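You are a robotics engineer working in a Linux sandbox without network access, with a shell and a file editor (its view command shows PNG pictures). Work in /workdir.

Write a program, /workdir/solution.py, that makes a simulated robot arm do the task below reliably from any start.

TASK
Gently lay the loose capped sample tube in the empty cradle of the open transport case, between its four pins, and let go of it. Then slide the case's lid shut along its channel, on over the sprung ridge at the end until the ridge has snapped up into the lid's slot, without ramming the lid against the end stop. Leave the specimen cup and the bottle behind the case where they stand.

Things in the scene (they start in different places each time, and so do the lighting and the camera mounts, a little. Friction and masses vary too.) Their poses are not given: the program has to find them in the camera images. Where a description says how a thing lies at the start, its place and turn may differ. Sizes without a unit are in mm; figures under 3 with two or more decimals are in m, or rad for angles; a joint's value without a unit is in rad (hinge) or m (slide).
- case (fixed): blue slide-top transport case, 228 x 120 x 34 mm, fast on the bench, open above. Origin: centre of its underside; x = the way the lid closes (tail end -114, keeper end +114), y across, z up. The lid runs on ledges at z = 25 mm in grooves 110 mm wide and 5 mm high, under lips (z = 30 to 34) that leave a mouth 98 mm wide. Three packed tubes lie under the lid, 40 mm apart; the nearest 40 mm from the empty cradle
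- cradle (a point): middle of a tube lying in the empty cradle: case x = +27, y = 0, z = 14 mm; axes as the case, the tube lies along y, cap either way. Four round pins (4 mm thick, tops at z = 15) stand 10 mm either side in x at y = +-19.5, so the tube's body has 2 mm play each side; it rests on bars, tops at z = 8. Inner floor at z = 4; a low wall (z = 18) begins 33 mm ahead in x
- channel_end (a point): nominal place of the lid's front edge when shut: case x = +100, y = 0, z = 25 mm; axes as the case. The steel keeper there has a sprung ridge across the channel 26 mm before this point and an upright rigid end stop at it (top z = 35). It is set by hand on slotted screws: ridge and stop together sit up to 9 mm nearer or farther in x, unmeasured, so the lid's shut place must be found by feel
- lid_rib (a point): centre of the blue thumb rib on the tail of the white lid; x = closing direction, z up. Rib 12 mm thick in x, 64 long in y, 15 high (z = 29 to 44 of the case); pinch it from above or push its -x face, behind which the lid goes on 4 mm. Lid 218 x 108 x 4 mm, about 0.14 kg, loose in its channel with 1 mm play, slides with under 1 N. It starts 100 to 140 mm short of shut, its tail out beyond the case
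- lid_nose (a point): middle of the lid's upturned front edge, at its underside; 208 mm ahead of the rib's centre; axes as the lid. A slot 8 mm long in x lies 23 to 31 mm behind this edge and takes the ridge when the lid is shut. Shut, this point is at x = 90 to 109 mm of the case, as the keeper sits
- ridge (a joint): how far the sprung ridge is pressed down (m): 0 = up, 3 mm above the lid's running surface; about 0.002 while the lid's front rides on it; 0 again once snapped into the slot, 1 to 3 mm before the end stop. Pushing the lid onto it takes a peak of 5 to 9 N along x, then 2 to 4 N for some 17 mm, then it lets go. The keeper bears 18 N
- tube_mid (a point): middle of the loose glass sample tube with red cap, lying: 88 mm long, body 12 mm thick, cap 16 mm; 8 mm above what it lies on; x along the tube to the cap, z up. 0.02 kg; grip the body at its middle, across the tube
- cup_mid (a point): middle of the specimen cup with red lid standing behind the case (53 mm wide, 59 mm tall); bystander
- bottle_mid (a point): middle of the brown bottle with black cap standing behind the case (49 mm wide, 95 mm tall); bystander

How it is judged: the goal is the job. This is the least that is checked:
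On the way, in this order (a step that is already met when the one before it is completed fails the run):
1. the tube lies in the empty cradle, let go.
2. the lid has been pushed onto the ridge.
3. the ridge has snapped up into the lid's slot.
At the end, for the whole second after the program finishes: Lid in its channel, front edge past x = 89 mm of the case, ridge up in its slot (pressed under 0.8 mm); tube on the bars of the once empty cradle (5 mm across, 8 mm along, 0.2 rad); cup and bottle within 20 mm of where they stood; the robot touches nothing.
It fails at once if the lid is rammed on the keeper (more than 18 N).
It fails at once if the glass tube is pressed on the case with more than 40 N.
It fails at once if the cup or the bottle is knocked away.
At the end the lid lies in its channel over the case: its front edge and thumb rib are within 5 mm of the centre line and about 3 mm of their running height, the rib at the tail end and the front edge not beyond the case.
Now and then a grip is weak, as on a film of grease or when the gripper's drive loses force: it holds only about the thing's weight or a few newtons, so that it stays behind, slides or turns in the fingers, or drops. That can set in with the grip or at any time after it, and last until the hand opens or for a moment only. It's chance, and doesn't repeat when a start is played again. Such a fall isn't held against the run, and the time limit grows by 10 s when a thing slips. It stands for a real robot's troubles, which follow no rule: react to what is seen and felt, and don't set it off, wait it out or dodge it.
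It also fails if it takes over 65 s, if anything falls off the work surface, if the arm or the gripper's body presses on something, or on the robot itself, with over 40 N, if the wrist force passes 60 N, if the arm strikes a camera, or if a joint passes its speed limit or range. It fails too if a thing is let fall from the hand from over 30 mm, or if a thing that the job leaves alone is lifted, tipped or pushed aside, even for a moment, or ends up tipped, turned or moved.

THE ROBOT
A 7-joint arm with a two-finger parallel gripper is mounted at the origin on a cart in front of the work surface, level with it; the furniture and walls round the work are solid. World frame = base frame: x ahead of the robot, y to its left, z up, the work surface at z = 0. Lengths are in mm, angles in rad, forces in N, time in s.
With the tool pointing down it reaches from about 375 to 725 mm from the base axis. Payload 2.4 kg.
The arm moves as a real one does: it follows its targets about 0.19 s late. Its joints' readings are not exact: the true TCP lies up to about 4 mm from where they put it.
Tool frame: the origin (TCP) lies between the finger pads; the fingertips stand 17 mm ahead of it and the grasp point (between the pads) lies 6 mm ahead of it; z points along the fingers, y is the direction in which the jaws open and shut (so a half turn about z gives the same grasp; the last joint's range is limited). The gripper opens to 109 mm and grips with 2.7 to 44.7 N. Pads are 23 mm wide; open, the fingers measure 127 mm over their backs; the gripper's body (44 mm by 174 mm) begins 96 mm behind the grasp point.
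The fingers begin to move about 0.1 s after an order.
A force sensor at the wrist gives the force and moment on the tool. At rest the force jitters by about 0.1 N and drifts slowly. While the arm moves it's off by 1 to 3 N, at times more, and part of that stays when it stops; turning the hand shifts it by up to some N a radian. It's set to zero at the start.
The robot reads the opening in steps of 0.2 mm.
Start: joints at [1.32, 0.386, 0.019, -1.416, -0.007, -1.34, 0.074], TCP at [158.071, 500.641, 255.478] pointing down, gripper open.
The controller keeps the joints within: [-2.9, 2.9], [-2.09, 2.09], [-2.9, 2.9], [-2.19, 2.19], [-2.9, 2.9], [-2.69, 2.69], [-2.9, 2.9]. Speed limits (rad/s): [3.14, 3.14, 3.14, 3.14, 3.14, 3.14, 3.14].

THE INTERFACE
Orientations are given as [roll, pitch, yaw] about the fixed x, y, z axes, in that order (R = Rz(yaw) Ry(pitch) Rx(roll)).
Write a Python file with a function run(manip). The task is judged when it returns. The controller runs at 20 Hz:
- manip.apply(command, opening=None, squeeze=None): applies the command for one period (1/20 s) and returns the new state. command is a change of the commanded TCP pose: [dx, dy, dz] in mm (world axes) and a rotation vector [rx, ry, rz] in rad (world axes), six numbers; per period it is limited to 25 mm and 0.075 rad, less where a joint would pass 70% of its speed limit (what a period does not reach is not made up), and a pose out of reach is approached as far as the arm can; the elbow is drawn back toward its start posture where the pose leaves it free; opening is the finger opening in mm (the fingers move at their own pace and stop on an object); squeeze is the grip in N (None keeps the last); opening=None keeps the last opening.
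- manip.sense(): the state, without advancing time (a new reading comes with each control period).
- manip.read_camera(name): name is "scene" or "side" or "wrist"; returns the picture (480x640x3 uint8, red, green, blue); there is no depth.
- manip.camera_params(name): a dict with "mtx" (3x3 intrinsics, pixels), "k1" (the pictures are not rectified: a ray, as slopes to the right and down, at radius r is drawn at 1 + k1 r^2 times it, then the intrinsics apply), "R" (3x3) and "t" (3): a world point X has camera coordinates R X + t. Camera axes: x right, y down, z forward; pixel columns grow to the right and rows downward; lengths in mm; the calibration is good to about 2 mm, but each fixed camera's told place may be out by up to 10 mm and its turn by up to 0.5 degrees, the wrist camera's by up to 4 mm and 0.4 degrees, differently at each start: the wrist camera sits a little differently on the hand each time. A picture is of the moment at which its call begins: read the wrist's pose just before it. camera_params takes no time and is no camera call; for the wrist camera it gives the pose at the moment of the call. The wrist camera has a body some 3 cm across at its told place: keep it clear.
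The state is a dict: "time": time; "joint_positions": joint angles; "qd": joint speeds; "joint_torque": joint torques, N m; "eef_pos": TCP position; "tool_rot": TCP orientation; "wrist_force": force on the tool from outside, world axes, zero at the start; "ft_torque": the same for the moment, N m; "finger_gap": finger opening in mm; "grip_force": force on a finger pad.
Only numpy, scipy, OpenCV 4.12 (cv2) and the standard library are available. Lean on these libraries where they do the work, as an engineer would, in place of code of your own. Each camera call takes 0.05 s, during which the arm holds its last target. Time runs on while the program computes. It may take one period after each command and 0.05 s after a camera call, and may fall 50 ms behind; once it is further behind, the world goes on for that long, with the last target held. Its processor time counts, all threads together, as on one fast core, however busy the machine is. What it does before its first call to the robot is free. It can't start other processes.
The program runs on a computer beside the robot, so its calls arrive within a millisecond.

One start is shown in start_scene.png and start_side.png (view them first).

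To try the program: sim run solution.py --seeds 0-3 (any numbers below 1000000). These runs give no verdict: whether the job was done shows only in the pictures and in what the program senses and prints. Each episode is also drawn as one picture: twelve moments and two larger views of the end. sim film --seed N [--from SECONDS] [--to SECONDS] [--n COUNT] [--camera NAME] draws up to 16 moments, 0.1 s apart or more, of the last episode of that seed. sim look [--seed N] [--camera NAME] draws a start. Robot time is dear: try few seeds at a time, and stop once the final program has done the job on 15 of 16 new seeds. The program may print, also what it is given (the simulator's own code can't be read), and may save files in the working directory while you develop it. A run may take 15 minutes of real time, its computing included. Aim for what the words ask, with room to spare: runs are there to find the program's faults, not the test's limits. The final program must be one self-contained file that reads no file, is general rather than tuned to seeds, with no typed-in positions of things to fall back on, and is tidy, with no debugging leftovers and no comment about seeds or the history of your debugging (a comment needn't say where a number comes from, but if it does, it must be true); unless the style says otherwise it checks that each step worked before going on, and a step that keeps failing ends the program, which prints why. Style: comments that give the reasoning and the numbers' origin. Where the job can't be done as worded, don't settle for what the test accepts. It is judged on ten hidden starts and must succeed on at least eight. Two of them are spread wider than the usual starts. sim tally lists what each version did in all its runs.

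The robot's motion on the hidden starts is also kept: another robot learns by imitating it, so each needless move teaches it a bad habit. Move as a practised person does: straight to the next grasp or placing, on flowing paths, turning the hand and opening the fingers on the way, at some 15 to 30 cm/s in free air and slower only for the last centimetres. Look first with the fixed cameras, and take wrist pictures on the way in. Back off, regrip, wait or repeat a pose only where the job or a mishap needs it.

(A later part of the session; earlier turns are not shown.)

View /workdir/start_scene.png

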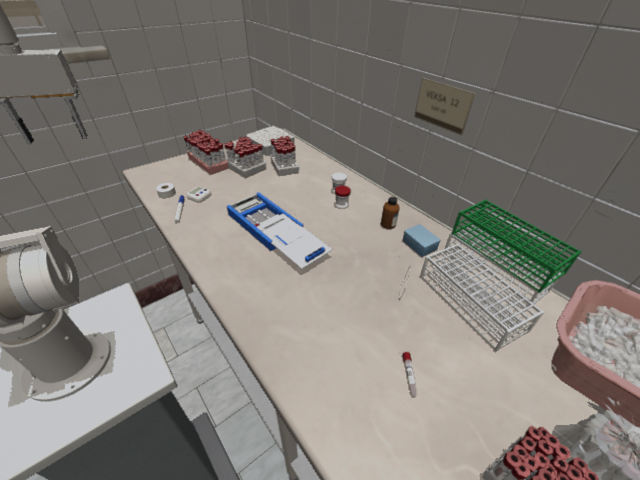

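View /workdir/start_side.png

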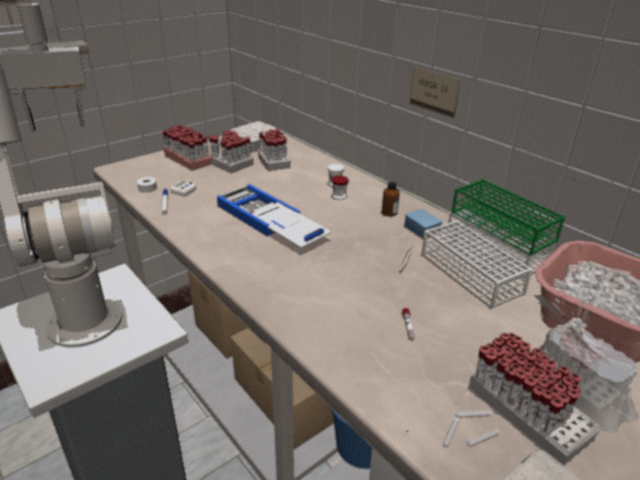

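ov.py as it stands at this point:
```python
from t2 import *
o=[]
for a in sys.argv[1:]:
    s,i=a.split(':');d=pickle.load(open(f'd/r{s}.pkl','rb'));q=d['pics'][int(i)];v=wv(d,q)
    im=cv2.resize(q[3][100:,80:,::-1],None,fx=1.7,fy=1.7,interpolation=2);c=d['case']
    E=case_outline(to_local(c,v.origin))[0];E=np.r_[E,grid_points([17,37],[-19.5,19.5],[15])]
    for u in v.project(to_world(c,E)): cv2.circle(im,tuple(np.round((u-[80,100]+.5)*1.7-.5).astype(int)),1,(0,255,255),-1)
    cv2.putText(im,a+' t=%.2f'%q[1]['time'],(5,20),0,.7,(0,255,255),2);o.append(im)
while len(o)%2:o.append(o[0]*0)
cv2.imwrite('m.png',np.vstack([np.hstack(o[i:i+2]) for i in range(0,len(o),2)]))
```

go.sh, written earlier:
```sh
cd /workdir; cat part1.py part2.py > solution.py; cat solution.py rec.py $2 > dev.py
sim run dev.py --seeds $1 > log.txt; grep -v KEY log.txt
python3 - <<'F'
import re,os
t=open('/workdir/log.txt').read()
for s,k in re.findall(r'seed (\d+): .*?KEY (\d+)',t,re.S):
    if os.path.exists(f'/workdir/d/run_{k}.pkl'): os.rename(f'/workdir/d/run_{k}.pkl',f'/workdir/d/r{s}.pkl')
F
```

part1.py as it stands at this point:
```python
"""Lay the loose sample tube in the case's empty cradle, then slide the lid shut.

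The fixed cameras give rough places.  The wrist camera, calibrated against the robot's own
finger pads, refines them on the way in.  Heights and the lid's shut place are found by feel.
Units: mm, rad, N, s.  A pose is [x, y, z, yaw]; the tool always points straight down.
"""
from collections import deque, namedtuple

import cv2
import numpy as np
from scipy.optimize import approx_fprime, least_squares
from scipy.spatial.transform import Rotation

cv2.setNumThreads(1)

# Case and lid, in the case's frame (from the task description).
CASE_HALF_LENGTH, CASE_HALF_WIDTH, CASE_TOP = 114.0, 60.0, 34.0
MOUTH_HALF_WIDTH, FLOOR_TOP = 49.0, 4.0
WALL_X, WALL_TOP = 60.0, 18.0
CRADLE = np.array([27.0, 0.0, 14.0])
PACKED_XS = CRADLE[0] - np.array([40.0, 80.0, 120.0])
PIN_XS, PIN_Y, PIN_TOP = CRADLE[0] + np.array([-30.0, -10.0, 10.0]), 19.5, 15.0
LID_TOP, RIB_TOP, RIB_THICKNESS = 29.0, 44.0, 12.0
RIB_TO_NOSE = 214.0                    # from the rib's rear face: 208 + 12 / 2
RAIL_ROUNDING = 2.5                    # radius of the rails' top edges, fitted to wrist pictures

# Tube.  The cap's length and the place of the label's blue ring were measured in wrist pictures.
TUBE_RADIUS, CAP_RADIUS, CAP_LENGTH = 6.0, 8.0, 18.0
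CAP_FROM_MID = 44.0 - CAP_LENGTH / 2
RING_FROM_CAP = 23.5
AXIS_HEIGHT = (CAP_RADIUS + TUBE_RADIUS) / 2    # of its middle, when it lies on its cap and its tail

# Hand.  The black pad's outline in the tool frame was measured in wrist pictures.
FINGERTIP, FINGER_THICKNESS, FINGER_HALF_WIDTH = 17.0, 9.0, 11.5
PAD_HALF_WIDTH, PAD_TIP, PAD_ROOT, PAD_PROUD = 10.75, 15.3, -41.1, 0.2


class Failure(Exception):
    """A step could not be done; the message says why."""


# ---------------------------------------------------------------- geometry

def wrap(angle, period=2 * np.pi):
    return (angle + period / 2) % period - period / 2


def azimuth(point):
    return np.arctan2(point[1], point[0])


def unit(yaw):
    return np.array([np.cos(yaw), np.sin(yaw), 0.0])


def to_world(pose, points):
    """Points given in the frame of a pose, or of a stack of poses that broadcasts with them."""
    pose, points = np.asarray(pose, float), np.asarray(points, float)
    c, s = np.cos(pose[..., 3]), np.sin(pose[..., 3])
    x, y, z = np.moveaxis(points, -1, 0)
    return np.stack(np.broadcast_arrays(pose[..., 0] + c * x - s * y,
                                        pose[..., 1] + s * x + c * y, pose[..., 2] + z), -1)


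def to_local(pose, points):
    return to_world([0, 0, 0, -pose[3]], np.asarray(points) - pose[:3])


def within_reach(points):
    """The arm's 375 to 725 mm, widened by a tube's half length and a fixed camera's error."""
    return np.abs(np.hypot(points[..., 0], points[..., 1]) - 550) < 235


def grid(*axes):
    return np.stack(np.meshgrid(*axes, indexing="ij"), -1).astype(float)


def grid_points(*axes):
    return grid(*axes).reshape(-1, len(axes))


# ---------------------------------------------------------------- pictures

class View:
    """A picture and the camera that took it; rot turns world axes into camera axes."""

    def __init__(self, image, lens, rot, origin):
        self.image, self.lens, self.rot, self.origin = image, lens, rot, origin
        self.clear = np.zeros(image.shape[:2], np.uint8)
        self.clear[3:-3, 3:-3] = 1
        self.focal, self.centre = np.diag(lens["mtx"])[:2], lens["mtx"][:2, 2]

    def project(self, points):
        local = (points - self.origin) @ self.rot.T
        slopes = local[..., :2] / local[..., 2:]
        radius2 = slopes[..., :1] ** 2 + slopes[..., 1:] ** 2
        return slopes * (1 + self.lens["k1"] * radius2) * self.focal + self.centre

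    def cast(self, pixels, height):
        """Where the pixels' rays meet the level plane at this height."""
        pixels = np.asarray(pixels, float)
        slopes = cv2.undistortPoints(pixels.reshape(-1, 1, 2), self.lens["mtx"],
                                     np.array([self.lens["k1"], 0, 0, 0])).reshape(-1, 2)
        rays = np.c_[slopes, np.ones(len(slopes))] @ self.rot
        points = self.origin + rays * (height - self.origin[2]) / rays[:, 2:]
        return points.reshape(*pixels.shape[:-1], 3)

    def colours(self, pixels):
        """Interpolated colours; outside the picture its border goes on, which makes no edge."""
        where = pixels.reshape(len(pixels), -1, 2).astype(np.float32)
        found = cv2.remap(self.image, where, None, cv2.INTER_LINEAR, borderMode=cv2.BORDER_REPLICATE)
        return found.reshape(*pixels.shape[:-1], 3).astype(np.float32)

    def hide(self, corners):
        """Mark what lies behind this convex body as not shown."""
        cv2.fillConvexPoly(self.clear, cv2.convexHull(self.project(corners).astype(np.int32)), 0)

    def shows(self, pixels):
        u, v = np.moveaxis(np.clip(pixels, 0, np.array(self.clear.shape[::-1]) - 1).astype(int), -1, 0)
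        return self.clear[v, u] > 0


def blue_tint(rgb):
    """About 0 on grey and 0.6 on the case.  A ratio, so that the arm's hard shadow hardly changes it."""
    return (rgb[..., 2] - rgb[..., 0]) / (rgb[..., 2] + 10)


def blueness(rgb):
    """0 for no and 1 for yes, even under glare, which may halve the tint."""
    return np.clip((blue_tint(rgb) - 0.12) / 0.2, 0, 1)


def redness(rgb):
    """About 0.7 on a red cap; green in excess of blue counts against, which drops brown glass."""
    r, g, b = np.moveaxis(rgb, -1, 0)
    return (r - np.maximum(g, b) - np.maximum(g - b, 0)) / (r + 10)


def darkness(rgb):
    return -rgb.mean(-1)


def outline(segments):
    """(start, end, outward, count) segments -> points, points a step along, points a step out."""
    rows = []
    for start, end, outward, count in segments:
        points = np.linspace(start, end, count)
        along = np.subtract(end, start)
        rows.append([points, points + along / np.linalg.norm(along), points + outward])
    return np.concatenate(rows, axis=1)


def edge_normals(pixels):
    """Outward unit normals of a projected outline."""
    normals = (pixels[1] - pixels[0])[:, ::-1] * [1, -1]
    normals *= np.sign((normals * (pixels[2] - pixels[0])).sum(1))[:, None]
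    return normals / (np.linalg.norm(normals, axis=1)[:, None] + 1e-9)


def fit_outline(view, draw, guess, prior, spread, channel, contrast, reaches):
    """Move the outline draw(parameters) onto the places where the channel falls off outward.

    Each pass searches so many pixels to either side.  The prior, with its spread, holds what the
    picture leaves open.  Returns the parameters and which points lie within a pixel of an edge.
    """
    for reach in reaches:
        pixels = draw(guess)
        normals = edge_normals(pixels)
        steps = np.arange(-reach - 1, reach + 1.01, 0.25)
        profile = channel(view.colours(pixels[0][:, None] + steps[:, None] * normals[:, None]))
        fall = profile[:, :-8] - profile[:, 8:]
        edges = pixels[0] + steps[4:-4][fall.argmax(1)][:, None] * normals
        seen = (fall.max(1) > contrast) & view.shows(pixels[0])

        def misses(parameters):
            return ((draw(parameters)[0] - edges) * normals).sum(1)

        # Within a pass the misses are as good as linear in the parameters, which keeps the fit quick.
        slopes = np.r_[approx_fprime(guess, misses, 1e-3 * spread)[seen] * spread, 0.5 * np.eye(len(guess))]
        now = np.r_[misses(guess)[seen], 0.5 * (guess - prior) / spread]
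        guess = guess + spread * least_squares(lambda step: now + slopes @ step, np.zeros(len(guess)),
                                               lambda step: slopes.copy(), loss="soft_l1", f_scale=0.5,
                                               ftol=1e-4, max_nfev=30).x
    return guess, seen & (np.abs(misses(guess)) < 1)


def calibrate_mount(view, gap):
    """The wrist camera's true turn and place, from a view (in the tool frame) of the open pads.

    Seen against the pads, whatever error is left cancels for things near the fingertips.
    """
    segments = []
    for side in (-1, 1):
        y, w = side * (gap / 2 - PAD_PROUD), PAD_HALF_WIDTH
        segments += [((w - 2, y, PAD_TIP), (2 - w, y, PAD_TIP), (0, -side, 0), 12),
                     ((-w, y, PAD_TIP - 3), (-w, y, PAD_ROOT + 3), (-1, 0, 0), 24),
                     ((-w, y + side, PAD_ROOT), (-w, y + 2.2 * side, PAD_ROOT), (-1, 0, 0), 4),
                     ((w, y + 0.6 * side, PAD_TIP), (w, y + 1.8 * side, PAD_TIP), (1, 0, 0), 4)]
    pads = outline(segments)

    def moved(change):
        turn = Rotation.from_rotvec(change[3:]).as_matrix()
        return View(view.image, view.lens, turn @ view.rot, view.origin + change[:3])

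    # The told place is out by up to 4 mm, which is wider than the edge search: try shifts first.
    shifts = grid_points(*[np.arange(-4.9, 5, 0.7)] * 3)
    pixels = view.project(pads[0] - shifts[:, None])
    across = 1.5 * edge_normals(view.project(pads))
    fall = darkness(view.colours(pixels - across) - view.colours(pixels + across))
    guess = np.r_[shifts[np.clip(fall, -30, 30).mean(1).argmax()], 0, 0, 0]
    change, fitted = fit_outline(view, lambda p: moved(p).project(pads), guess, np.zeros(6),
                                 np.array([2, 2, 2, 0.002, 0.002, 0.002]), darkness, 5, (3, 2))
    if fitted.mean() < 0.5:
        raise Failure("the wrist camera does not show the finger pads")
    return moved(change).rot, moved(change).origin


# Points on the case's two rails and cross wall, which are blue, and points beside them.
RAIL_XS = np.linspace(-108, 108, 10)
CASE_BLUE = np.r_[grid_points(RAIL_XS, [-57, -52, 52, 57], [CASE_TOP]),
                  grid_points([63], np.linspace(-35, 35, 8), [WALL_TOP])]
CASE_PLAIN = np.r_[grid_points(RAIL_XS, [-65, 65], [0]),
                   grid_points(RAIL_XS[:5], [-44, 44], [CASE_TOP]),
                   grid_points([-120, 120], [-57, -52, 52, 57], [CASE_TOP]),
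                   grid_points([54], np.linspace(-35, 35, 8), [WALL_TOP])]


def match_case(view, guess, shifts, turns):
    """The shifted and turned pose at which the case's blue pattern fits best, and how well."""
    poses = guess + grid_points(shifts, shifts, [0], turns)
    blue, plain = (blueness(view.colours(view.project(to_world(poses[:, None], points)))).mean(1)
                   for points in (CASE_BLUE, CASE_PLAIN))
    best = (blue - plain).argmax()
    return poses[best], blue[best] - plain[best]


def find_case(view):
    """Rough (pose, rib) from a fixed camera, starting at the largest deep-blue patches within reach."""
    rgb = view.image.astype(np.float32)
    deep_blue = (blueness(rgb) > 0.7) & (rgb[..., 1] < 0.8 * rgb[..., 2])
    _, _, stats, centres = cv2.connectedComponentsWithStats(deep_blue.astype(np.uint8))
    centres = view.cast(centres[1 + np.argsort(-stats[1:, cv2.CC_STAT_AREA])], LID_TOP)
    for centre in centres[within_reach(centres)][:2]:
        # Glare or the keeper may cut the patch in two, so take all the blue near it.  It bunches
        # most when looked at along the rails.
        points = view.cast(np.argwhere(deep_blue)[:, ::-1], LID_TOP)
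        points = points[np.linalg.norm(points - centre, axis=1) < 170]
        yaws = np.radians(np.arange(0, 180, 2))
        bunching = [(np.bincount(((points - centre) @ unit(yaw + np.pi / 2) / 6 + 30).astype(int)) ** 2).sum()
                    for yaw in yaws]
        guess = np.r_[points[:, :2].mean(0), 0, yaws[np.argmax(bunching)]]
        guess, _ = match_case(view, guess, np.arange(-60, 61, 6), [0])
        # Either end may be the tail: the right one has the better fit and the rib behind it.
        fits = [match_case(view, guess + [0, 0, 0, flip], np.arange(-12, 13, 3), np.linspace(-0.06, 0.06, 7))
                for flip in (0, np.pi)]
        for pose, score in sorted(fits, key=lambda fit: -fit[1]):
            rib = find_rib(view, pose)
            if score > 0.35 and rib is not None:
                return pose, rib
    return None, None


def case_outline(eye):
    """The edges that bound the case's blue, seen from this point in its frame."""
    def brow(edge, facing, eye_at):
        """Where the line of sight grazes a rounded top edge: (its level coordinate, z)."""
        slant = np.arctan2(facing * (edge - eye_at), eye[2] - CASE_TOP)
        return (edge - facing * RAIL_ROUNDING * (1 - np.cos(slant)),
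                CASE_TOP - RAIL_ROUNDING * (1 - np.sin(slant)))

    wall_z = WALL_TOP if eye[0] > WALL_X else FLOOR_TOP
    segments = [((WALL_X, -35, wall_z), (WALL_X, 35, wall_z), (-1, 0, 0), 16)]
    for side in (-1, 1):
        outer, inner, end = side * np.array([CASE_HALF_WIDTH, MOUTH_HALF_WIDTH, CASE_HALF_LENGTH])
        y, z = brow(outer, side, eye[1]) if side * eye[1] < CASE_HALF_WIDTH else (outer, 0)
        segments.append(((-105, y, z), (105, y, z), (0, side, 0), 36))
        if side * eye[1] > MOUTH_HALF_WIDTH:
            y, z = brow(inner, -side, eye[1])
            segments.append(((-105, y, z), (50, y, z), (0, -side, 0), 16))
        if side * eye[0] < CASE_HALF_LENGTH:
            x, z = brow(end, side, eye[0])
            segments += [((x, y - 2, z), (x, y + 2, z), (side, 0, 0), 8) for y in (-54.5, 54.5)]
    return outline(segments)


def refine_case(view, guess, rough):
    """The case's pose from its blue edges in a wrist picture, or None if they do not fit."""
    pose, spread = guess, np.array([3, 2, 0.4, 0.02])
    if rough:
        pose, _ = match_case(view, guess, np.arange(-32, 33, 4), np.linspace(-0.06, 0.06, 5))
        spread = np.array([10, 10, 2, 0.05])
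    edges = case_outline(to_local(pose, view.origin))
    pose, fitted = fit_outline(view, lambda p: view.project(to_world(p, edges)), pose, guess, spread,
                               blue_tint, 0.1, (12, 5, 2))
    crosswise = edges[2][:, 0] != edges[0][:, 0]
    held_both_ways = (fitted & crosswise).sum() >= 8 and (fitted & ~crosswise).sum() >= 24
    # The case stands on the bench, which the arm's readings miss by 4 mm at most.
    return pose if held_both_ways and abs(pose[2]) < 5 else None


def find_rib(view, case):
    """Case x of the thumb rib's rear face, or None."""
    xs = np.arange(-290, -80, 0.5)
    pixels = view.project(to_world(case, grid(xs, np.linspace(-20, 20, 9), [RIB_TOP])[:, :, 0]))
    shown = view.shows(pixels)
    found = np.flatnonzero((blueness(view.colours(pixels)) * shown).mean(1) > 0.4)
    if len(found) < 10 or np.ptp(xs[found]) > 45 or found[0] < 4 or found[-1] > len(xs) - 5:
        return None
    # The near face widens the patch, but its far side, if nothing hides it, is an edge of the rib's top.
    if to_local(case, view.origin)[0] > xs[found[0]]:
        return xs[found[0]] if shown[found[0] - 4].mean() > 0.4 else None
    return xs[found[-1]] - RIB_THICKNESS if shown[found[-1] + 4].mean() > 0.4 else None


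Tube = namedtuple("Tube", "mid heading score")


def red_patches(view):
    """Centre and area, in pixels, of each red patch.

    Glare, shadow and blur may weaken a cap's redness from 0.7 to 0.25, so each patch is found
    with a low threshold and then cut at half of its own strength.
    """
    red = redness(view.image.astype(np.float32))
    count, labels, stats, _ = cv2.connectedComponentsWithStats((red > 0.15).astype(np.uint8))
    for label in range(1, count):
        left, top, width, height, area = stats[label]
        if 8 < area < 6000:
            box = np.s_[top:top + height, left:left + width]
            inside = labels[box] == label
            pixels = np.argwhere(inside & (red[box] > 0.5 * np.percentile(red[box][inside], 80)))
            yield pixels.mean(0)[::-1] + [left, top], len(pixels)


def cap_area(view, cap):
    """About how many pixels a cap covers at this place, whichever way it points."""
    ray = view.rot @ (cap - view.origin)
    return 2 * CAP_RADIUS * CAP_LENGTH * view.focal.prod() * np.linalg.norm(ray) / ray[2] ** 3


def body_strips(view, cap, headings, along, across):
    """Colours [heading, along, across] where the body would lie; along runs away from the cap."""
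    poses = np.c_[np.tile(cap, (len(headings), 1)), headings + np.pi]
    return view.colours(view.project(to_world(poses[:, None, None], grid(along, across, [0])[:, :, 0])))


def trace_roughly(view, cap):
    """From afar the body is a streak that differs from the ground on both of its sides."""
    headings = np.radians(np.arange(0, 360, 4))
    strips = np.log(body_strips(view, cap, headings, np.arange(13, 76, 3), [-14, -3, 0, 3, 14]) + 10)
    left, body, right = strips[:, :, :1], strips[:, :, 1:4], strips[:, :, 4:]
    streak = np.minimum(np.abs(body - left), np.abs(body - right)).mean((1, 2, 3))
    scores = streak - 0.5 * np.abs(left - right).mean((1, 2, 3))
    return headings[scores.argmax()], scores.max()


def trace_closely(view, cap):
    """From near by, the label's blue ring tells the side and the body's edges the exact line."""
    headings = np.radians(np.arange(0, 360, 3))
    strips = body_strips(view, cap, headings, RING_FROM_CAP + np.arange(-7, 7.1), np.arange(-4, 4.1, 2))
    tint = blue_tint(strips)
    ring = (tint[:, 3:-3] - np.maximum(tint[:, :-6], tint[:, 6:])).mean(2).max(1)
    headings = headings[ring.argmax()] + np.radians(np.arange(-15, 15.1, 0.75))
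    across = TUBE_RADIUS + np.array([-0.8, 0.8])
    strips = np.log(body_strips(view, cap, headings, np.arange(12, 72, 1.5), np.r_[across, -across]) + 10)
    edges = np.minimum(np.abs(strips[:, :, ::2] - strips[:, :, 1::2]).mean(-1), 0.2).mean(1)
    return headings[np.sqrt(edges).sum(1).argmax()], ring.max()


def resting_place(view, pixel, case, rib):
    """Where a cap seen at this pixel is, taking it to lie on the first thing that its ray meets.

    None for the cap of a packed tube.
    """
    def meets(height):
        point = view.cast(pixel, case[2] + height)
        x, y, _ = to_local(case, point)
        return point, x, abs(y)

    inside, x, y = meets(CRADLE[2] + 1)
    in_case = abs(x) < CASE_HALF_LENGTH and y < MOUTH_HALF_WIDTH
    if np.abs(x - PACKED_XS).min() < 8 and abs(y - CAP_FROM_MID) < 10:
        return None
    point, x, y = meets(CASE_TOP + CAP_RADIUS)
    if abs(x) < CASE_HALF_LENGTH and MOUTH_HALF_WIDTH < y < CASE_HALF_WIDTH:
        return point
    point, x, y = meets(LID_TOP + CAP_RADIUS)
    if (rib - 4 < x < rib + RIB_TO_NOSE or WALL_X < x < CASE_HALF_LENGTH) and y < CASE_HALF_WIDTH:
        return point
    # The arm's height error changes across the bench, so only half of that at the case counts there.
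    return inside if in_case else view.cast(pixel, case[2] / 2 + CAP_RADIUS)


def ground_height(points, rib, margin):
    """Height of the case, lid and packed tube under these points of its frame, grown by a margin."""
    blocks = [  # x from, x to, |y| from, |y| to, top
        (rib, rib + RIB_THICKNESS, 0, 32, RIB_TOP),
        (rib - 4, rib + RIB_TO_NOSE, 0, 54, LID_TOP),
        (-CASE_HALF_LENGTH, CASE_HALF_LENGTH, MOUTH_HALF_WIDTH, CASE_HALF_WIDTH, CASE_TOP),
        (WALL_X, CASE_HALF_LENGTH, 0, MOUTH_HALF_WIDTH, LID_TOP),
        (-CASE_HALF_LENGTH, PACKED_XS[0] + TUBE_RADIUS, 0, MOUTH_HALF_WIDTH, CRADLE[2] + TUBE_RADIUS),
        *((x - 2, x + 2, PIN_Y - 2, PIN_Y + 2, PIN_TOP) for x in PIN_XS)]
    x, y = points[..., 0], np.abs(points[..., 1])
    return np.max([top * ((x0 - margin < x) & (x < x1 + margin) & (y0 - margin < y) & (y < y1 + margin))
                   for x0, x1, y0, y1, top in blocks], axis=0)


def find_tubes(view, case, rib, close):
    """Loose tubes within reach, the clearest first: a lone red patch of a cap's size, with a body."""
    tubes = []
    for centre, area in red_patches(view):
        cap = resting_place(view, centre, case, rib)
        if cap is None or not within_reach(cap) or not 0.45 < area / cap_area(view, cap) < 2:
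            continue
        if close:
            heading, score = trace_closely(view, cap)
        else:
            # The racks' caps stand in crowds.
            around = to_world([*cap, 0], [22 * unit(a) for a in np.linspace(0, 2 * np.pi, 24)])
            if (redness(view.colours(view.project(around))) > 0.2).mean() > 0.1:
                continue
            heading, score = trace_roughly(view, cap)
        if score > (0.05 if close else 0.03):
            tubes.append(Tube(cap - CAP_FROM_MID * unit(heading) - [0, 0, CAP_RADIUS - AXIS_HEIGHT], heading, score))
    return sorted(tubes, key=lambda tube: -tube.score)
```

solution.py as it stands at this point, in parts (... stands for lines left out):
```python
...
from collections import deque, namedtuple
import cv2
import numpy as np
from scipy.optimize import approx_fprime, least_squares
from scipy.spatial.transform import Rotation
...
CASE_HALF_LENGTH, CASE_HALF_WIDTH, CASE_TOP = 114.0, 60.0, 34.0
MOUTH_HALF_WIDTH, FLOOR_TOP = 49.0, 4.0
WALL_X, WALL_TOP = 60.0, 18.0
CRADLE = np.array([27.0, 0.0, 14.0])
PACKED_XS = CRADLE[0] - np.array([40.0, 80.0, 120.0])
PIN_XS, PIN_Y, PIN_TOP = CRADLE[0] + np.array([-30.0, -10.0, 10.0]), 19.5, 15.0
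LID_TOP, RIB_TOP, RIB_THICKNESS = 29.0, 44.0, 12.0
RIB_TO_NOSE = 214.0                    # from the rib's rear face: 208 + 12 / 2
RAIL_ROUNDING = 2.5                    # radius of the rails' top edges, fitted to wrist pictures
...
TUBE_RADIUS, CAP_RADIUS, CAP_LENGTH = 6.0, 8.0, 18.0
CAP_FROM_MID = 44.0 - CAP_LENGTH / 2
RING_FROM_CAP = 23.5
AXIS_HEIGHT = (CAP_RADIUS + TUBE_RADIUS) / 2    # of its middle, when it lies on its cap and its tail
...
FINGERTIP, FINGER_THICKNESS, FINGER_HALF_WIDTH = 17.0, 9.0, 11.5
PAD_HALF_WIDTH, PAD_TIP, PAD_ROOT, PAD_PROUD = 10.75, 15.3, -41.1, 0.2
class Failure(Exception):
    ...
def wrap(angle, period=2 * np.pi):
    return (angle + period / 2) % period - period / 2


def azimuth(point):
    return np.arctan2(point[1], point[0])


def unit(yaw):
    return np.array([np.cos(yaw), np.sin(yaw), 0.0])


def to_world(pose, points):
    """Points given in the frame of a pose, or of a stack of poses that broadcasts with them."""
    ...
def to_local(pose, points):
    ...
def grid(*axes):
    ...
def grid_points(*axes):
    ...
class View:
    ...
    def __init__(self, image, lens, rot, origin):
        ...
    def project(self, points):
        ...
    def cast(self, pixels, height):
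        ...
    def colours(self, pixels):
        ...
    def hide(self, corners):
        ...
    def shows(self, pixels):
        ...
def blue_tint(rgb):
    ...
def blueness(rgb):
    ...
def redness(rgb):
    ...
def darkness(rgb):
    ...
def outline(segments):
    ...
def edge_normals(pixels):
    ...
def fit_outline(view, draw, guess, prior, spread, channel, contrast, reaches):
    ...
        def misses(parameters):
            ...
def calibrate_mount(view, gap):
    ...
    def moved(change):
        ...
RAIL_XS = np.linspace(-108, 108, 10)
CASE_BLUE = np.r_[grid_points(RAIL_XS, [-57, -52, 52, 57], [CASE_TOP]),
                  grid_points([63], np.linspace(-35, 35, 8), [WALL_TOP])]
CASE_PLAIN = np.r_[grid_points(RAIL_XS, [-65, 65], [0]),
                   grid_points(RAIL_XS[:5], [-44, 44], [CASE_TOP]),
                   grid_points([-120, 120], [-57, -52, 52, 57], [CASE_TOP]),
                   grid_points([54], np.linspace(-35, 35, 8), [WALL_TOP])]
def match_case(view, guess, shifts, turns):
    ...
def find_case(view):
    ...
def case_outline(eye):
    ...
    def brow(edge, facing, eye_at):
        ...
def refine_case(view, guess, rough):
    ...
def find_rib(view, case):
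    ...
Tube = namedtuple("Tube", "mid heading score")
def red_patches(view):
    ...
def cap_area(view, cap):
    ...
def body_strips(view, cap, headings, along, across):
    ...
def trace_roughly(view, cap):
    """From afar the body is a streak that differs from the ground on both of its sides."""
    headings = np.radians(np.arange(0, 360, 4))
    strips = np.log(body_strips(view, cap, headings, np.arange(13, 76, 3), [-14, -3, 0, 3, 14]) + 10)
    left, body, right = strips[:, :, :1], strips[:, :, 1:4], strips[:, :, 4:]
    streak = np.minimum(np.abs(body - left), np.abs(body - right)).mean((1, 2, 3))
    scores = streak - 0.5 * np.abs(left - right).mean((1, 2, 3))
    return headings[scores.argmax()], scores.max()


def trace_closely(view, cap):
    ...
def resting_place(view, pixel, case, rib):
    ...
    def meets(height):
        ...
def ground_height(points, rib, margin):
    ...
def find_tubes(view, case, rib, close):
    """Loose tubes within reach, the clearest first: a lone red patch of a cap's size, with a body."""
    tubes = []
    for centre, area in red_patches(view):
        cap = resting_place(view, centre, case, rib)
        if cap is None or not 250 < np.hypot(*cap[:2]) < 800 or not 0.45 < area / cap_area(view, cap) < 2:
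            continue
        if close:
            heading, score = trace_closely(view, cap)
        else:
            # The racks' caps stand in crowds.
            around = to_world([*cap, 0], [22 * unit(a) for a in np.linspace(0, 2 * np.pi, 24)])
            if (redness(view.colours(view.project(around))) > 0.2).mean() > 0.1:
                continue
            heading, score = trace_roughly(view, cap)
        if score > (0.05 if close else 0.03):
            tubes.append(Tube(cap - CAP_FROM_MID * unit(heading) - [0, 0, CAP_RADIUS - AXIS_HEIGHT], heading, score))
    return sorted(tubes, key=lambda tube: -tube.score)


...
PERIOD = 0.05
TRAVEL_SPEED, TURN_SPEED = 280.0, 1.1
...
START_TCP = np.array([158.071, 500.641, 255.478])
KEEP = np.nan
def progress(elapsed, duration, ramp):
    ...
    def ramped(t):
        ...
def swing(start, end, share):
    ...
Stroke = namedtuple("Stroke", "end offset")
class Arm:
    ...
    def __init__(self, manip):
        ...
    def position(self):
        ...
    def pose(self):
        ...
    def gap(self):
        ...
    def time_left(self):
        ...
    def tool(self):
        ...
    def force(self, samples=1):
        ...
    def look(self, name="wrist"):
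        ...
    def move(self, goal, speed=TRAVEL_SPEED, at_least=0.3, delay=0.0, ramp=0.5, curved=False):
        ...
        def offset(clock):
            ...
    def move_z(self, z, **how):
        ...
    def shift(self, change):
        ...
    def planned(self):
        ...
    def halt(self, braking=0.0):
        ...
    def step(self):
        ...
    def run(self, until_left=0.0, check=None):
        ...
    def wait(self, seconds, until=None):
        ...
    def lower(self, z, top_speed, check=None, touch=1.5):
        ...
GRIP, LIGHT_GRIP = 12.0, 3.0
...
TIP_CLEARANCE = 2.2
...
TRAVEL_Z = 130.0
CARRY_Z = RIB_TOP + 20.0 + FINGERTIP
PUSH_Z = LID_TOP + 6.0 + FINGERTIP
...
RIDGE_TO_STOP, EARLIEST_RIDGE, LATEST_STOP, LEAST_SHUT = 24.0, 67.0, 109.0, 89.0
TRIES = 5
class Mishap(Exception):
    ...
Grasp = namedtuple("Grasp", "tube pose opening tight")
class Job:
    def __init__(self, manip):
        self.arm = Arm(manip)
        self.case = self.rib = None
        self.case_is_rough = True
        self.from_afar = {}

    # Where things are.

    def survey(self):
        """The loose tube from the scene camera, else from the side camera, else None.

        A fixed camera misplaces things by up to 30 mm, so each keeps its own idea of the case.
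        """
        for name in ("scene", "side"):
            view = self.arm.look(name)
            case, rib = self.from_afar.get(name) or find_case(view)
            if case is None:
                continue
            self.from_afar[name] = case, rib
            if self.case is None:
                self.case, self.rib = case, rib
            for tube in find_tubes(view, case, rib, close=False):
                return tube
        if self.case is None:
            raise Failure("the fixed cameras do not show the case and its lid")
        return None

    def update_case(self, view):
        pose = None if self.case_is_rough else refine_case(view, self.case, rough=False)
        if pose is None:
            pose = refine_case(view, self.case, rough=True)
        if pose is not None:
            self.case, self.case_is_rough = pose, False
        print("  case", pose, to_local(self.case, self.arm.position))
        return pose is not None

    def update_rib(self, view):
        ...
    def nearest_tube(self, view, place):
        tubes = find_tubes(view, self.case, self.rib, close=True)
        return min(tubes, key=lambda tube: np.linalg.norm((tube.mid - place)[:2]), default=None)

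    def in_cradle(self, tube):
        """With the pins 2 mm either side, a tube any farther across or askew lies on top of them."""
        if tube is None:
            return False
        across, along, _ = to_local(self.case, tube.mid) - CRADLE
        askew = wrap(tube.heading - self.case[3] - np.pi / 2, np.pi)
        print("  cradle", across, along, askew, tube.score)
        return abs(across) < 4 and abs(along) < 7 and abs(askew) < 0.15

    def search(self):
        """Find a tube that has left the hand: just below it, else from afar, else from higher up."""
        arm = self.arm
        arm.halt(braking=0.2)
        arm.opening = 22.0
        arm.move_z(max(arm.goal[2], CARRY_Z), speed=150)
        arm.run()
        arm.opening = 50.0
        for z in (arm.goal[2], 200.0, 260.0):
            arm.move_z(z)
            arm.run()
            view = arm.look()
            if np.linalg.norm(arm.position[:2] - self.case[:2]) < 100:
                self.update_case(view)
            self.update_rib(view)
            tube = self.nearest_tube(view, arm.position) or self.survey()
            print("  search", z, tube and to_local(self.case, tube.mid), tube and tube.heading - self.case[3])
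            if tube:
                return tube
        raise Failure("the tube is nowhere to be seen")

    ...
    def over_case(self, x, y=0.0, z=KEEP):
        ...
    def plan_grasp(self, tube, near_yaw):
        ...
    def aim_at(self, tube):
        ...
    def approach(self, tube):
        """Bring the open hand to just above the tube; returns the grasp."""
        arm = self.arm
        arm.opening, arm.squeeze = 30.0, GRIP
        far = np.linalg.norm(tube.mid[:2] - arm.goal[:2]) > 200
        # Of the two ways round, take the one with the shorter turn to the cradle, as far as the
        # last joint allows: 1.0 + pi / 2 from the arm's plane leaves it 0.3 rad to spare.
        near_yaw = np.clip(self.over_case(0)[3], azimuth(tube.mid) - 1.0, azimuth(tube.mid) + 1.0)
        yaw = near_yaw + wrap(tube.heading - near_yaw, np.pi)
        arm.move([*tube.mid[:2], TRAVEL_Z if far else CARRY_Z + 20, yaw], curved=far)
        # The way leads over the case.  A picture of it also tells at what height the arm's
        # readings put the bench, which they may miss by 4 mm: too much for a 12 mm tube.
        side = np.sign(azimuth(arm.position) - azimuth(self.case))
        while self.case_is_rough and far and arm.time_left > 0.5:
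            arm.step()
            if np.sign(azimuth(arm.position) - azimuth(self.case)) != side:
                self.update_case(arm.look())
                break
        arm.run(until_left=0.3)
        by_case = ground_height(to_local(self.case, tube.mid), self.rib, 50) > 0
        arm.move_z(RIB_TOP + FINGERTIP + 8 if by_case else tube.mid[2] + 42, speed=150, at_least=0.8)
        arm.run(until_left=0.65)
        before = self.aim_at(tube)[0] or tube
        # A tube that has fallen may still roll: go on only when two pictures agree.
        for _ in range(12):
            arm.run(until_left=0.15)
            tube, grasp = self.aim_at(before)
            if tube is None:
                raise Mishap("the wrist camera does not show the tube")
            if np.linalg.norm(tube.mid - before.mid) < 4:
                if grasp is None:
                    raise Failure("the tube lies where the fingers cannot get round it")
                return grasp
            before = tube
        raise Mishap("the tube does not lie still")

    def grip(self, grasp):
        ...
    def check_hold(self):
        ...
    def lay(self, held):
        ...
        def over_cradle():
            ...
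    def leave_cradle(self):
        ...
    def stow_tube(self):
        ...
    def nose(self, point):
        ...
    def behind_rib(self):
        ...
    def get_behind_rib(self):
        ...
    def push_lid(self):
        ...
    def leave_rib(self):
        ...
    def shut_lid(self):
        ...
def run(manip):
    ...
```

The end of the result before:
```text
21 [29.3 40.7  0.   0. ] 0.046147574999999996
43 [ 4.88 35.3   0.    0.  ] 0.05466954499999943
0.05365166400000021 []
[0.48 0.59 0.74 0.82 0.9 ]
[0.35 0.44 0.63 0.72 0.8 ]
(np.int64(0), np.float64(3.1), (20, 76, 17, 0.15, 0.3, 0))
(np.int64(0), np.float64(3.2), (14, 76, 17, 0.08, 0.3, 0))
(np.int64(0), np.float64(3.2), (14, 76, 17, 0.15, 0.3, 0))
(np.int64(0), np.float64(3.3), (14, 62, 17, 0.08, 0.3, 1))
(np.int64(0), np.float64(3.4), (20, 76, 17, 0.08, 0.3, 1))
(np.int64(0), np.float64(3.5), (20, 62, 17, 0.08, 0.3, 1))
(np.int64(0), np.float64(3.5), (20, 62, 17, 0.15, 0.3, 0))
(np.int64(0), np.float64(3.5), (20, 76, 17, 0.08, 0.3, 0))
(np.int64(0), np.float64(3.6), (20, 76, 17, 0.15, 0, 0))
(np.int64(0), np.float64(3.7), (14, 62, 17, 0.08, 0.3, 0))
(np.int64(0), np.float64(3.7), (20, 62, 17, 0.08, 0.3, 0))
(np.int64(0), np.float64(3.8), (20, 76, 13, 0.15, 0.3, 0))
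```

```bash
cd /workdir; python3 - <<'E'
s=open('part1.py').read()
a=s.index("    strips = np.log(body_strips(view, cap, headings, np.arange(13");b=s.index("    return headings[scores.argmax()]")
s=s[:a]+'''    strips = np.log(body_strips(view, cap, headings, np.arange(18, 76, 2), [-17, -3, 0, 3, 17]) + 10)
    left, body, right = strips[:, :, :1], strips[:, :, 1:4], strips[:, :, 4:]
    # Contrast counts only up to 12%, so that a long faint streak beats a short dark shadow.
    streak = np.minimum(np.minimum(np.abs(body - left), np.abs(body - right)), 0.12).mean((1, 2, 3))
    scores = streak - 0.3 * np.minimum(np.abs(left - right), 0.12).mean((1, 2, 3))
'''+s[b:]
s=s.replace('''        if cap is None or not within_reach(cap) or not 0.45 < area / cap_area(view, cap) < 2:
''','''        if cap is None or not within_reach(cap) or not (0.45 if close else 0.25) < area / cap_area(view, cap) < 1.5:
''').replace("(0.05 if close else 0.03)","(0.04 if close else 0.015)")
open('part1.py','w').write(s)
s=open('part2.py').read()
a=s.index("    def survey(");b=s.index("    def update_case(")
s=s[:a]+'''    def survey(self):
        """The loose tube as the fixed cameras show it, or None.

        A fixed camera misplaces things by up to 30 mm, so each keeps its own idea of the case.
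        """
        sightings = []
        for name in ("scene", "side"):
            view = self.arm.look(name)
            case, rib = self.from_afar.get(name) or find_case(view)
            if case is not None:
                self.from_afar[name] = case, rib
                sightings += [tube for tube in find_tubes(view, case, rib, close=False)
                              if all(apart(tube.mid, place) > 30 for place in self.empty_places)]
        if not self.from_afar:
            raise Failure("the fixed cameras do not show the case and its lid")
        if self.case is None:
            self.case, self.rib = next(iter(self.from_afar.values()))
        # Red things off the bench land in different places for the two cameras; the tube does not.
        groups = [[other for other in sightings if apart(tube.mid, other.mid) < 50] for tube in sightings]
        best = max(groups, key=lambda group: (len(group), sum(tube.score for tube in group)), default=None)
        return best and best[0]._replace(mid=np.mean([tube.mid for tube in best], axis=0))

'''+s[b:]
s=s.replace("        self.from_afar = {}\n","        self.from_afar = {}\n        self.empty_places = []\n")
s=s.replace('''            if tube is None:
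                raise Mishap("the wrist''','''            if tube is None:
                self.empty_places.append(before.mid)
                raise Mishap("the wrist''')
s=s.replace("np.linalg.norm((tube.mid - place)[:2])","apart(tube.mid, place)").replace("np.linalg.norm(arm.position[:2] - self.case[:2])","apart(arm.position, self.case)").replace("np.linalg.norm(tube.mid[:2] - arm.goal[:2])","apart(tube.mid, arm.goal)")
open('part2.py','w').write(s)
s=open('part1.py').read()
s=s.replace("def unit(yaw)","def apart(a, b):\n    \"\"\"Distance over the bench.\"\"\"\n    return np.hypot(a[0] - b[0], a[1] - b[1])\n\n\ndef unit(yaw)")
open('part1.py','w').write(s)
E
cat part1.py part2.py > solution.py; python3 - <<'E'
import pickle,solution as S,numpy as np
class A:
    def look(s,n): c,im=s.d[n]; return S.View(im,c,c['R'],-c['R'].T@c['t'])
for i in range(60):
    j=S.Job.__new__(S.Job);j.arm=A();j.arm.d=pickle.load(open(f'd/s{i}.pkl','rb'));j.case=None;j.from_afar={};j.empty_places=[]
    t=j.survey();n=[[round(float(x.score),3) for x in S.find_tubes(j.arm.look(k),*j.from_afar[k],False)] for k in j.from_afar]
    l=S.to_local(j.case,t.mid)
    if n[0].__len__()!=1 or len(n[1])!=1 or min(n[0]+n[1])<.03 or l[0]-j.rib>-70: print(i,t.mid.round(),round(t.heading,2),n,(l-[j.rib,0,0]).round())
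E
for s in 15 32; do bash go.sh $s; done
```

```text
2 [ 495. -256.    7.] 5.79 [[0.088], [0.081]] [-35. -32.   7.]
6 [ 513. -231.    7.] 4.26 [[0.074], [0.081, 0.065]] [-174.  108.    7.]
9 [ 525. -271.    7.] 1.75 [[0.097, 0.079], [0.086]] [-223.    6.    7.]
16 [ 448. -451.    7.] 0.91 [[0.103, 0.08], [0.095]] [-347.   85.    7.]
19 [ 465. -251.    7.] 0.7 [[0.083], [0.082]] [-56. -85.   7.]
25 [ 403. -291.    7.] 0.77 [[0.088, 0.076], [0.1]] [-64.  96.   7.]
27 [ 435. -216.    7.] 0.14 [[0.082], [0.09]] [-25. 135.   7.]
29 [ 592. -373.    7.] 2.79 [[0.079, 0.075], [0.078]] [-213. -169.    7.]
32 [ 461. -190.    7.] 4.54 [[0.066], [0.069]] [  2. -54.   7.]
33 [ 469. -400.    7.] 3.56 [[0.089, 0.074], [0.069]] [-247.  -81.    7.]
39 [ 459. -264.    7.] 2.58 [[0.087], [0.094]] [-60. -33.   7.]
43 [ 484. -356.    7.] 3.91 [[0.07], [0.093, 0.059]] [-245.  159.    7.]
45 [ 440. -218.    7.] 5.24 [[0.089], [0.072]] [  0. 185.   7.]
47 [ 661. -188.    7.] 3.7 [[0.062], [0.065]] [ -11. -126.    7.]
48 [ 538. -376.    7.] 3.35 [[0.071], [0.076, 0.049]] [-151.   -7.    7.]
51 [ 472. -310.    7.] 2.65 [[0.099], [0.096]] [-69. 145.   7.]
54 [ 544. -276.    7.] 5.1 [[0.095], [0.076, 0.059]] [-132.  -95.    7.]
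55 [ 550. -237.    7.] 1.12 [[0.094, 0.075], [0.105]] [-51.   9.   7.]
seed 15: ran (17.95 s)
  peaks (forces smoothed over 0.04 s; joint_speed as a share of its limit): {'wrist_N': 7.53, 'joint_speed': 0.2}
  printed:
      case None [  5.85 -29.57 180.25]
      aim (array([ 540.76, -334.46,    7.  ]), array([-420.89,  -61.55,    7.  ]), np.float64(2.63), 0.21) (30, np.False_)
      aim (array([ 541.41, -333.76,    7.  ]), array([-420.08,  -62.06,    7.  ]), np.float64(2.63), 0.23) (30, np.False_)
      gap 11.448 11.988513171672821 [  0.39   0.12 -10.91] 5.8
      case [560.26 113.18  -4.28   1.35] [-46.68  -8.72  87.97]
      case [561.43 107.33  -3.09   1.35] [33.11  1.41 70.63]
      seat True 2.928472599430787 [25.58 -0.3  28.33] [  0.39 -10.91] 9.4
      cradle -1.9113971572004367 0.6817029114728594 0.027425762517853114 0.25448924
      rib -226.0 -235.0
      shut 78.53178153642642 101.52425117456525 5.471289743289921 2.6334869963995864 15.5
      end rib nose 100.5
    Done: the tube is in the cradle and the lid is shut.
    END t=16.60
seed 15 drawn, picture: /workdir/pics/film_91_15.png
1 run
seed 32: ran (5.3 s)
  peaks (forces smoothed over 0.04 s; joint_speed as a share of its limit): {'wrist_N': 1.9, 'joint_speed': 0.3}
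  printed:
      case [427.02  33.79  -2.23   1.48] [ -6.33 -81.25 167.79]
      aim None None
      aim (array([ 463.3 , -200.28,    5.89]), array([-230.08,  -56.27,    8.11]), np.float64(4.35), 0.4) None
      aim (array([ 463.28, -200.4 ,    5.89]), array([-230.21,  -56.26,    8.11]), np.float64(4.35), 0.43) None
    Gave up: the tube lies where the fingers cannot get round it
    END t=3.95
seed 32 drawn, picture: /workdir/pics/film_92_32.png
1 run
```

```bash
cd /workdir; python3 ov.py 15:3 15:7 32:4 32:5; python3 - <<'E'
from part1 import *
import pickle
r=np.random.default_rng(0);n=20000;c=np.zeros(4)
for w in (1,1.25):
  c[:]=0
  for i in range(n):
    U=lambda a,b:(a+b)/2+w*(b-a)/2*r.uniform(-1,1)
    case=np.array([U(425,640),U(-10,220),0,U(1.33,1.83)]);rib=U(-242,-216);t=[U(380,610),U(-480,-195),0,r.uniform(0,6.28)]
    g=lambda P,m:ground_height(to_local(case,to_world(t,np.array(P,float))),rib,m).max()>0
    if np.hypot(*(case[:2]-t[:2]))>340: continue
    c+=[g([[x,y,0] for x in(-11,0,11) for y in (-20,0,20)],2),g([[x,0,0] for x in range(-44,45,11)],6),g([[35,0,0]],0),g([[0,0,0]],0)]
  print('fingers, any part, cap, mid',c/n)
d=pickle.load(open('d/s47.pkl','rb'));cv2.imwrite('m2.png',cv2.resize(d['scene'][1][200:340,300:460,::-1],None,fx=5,fy=5,interpolation=2))
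E
```

View /workdir/m.png

View /workdir/m2.png

```text
fingers, any part, cap, mid [0.0169  0.02535 0.0082  0.00615]
fingers, any part, cap, mid [0.0361  0.04745 0.0192  0.0186 ]
```

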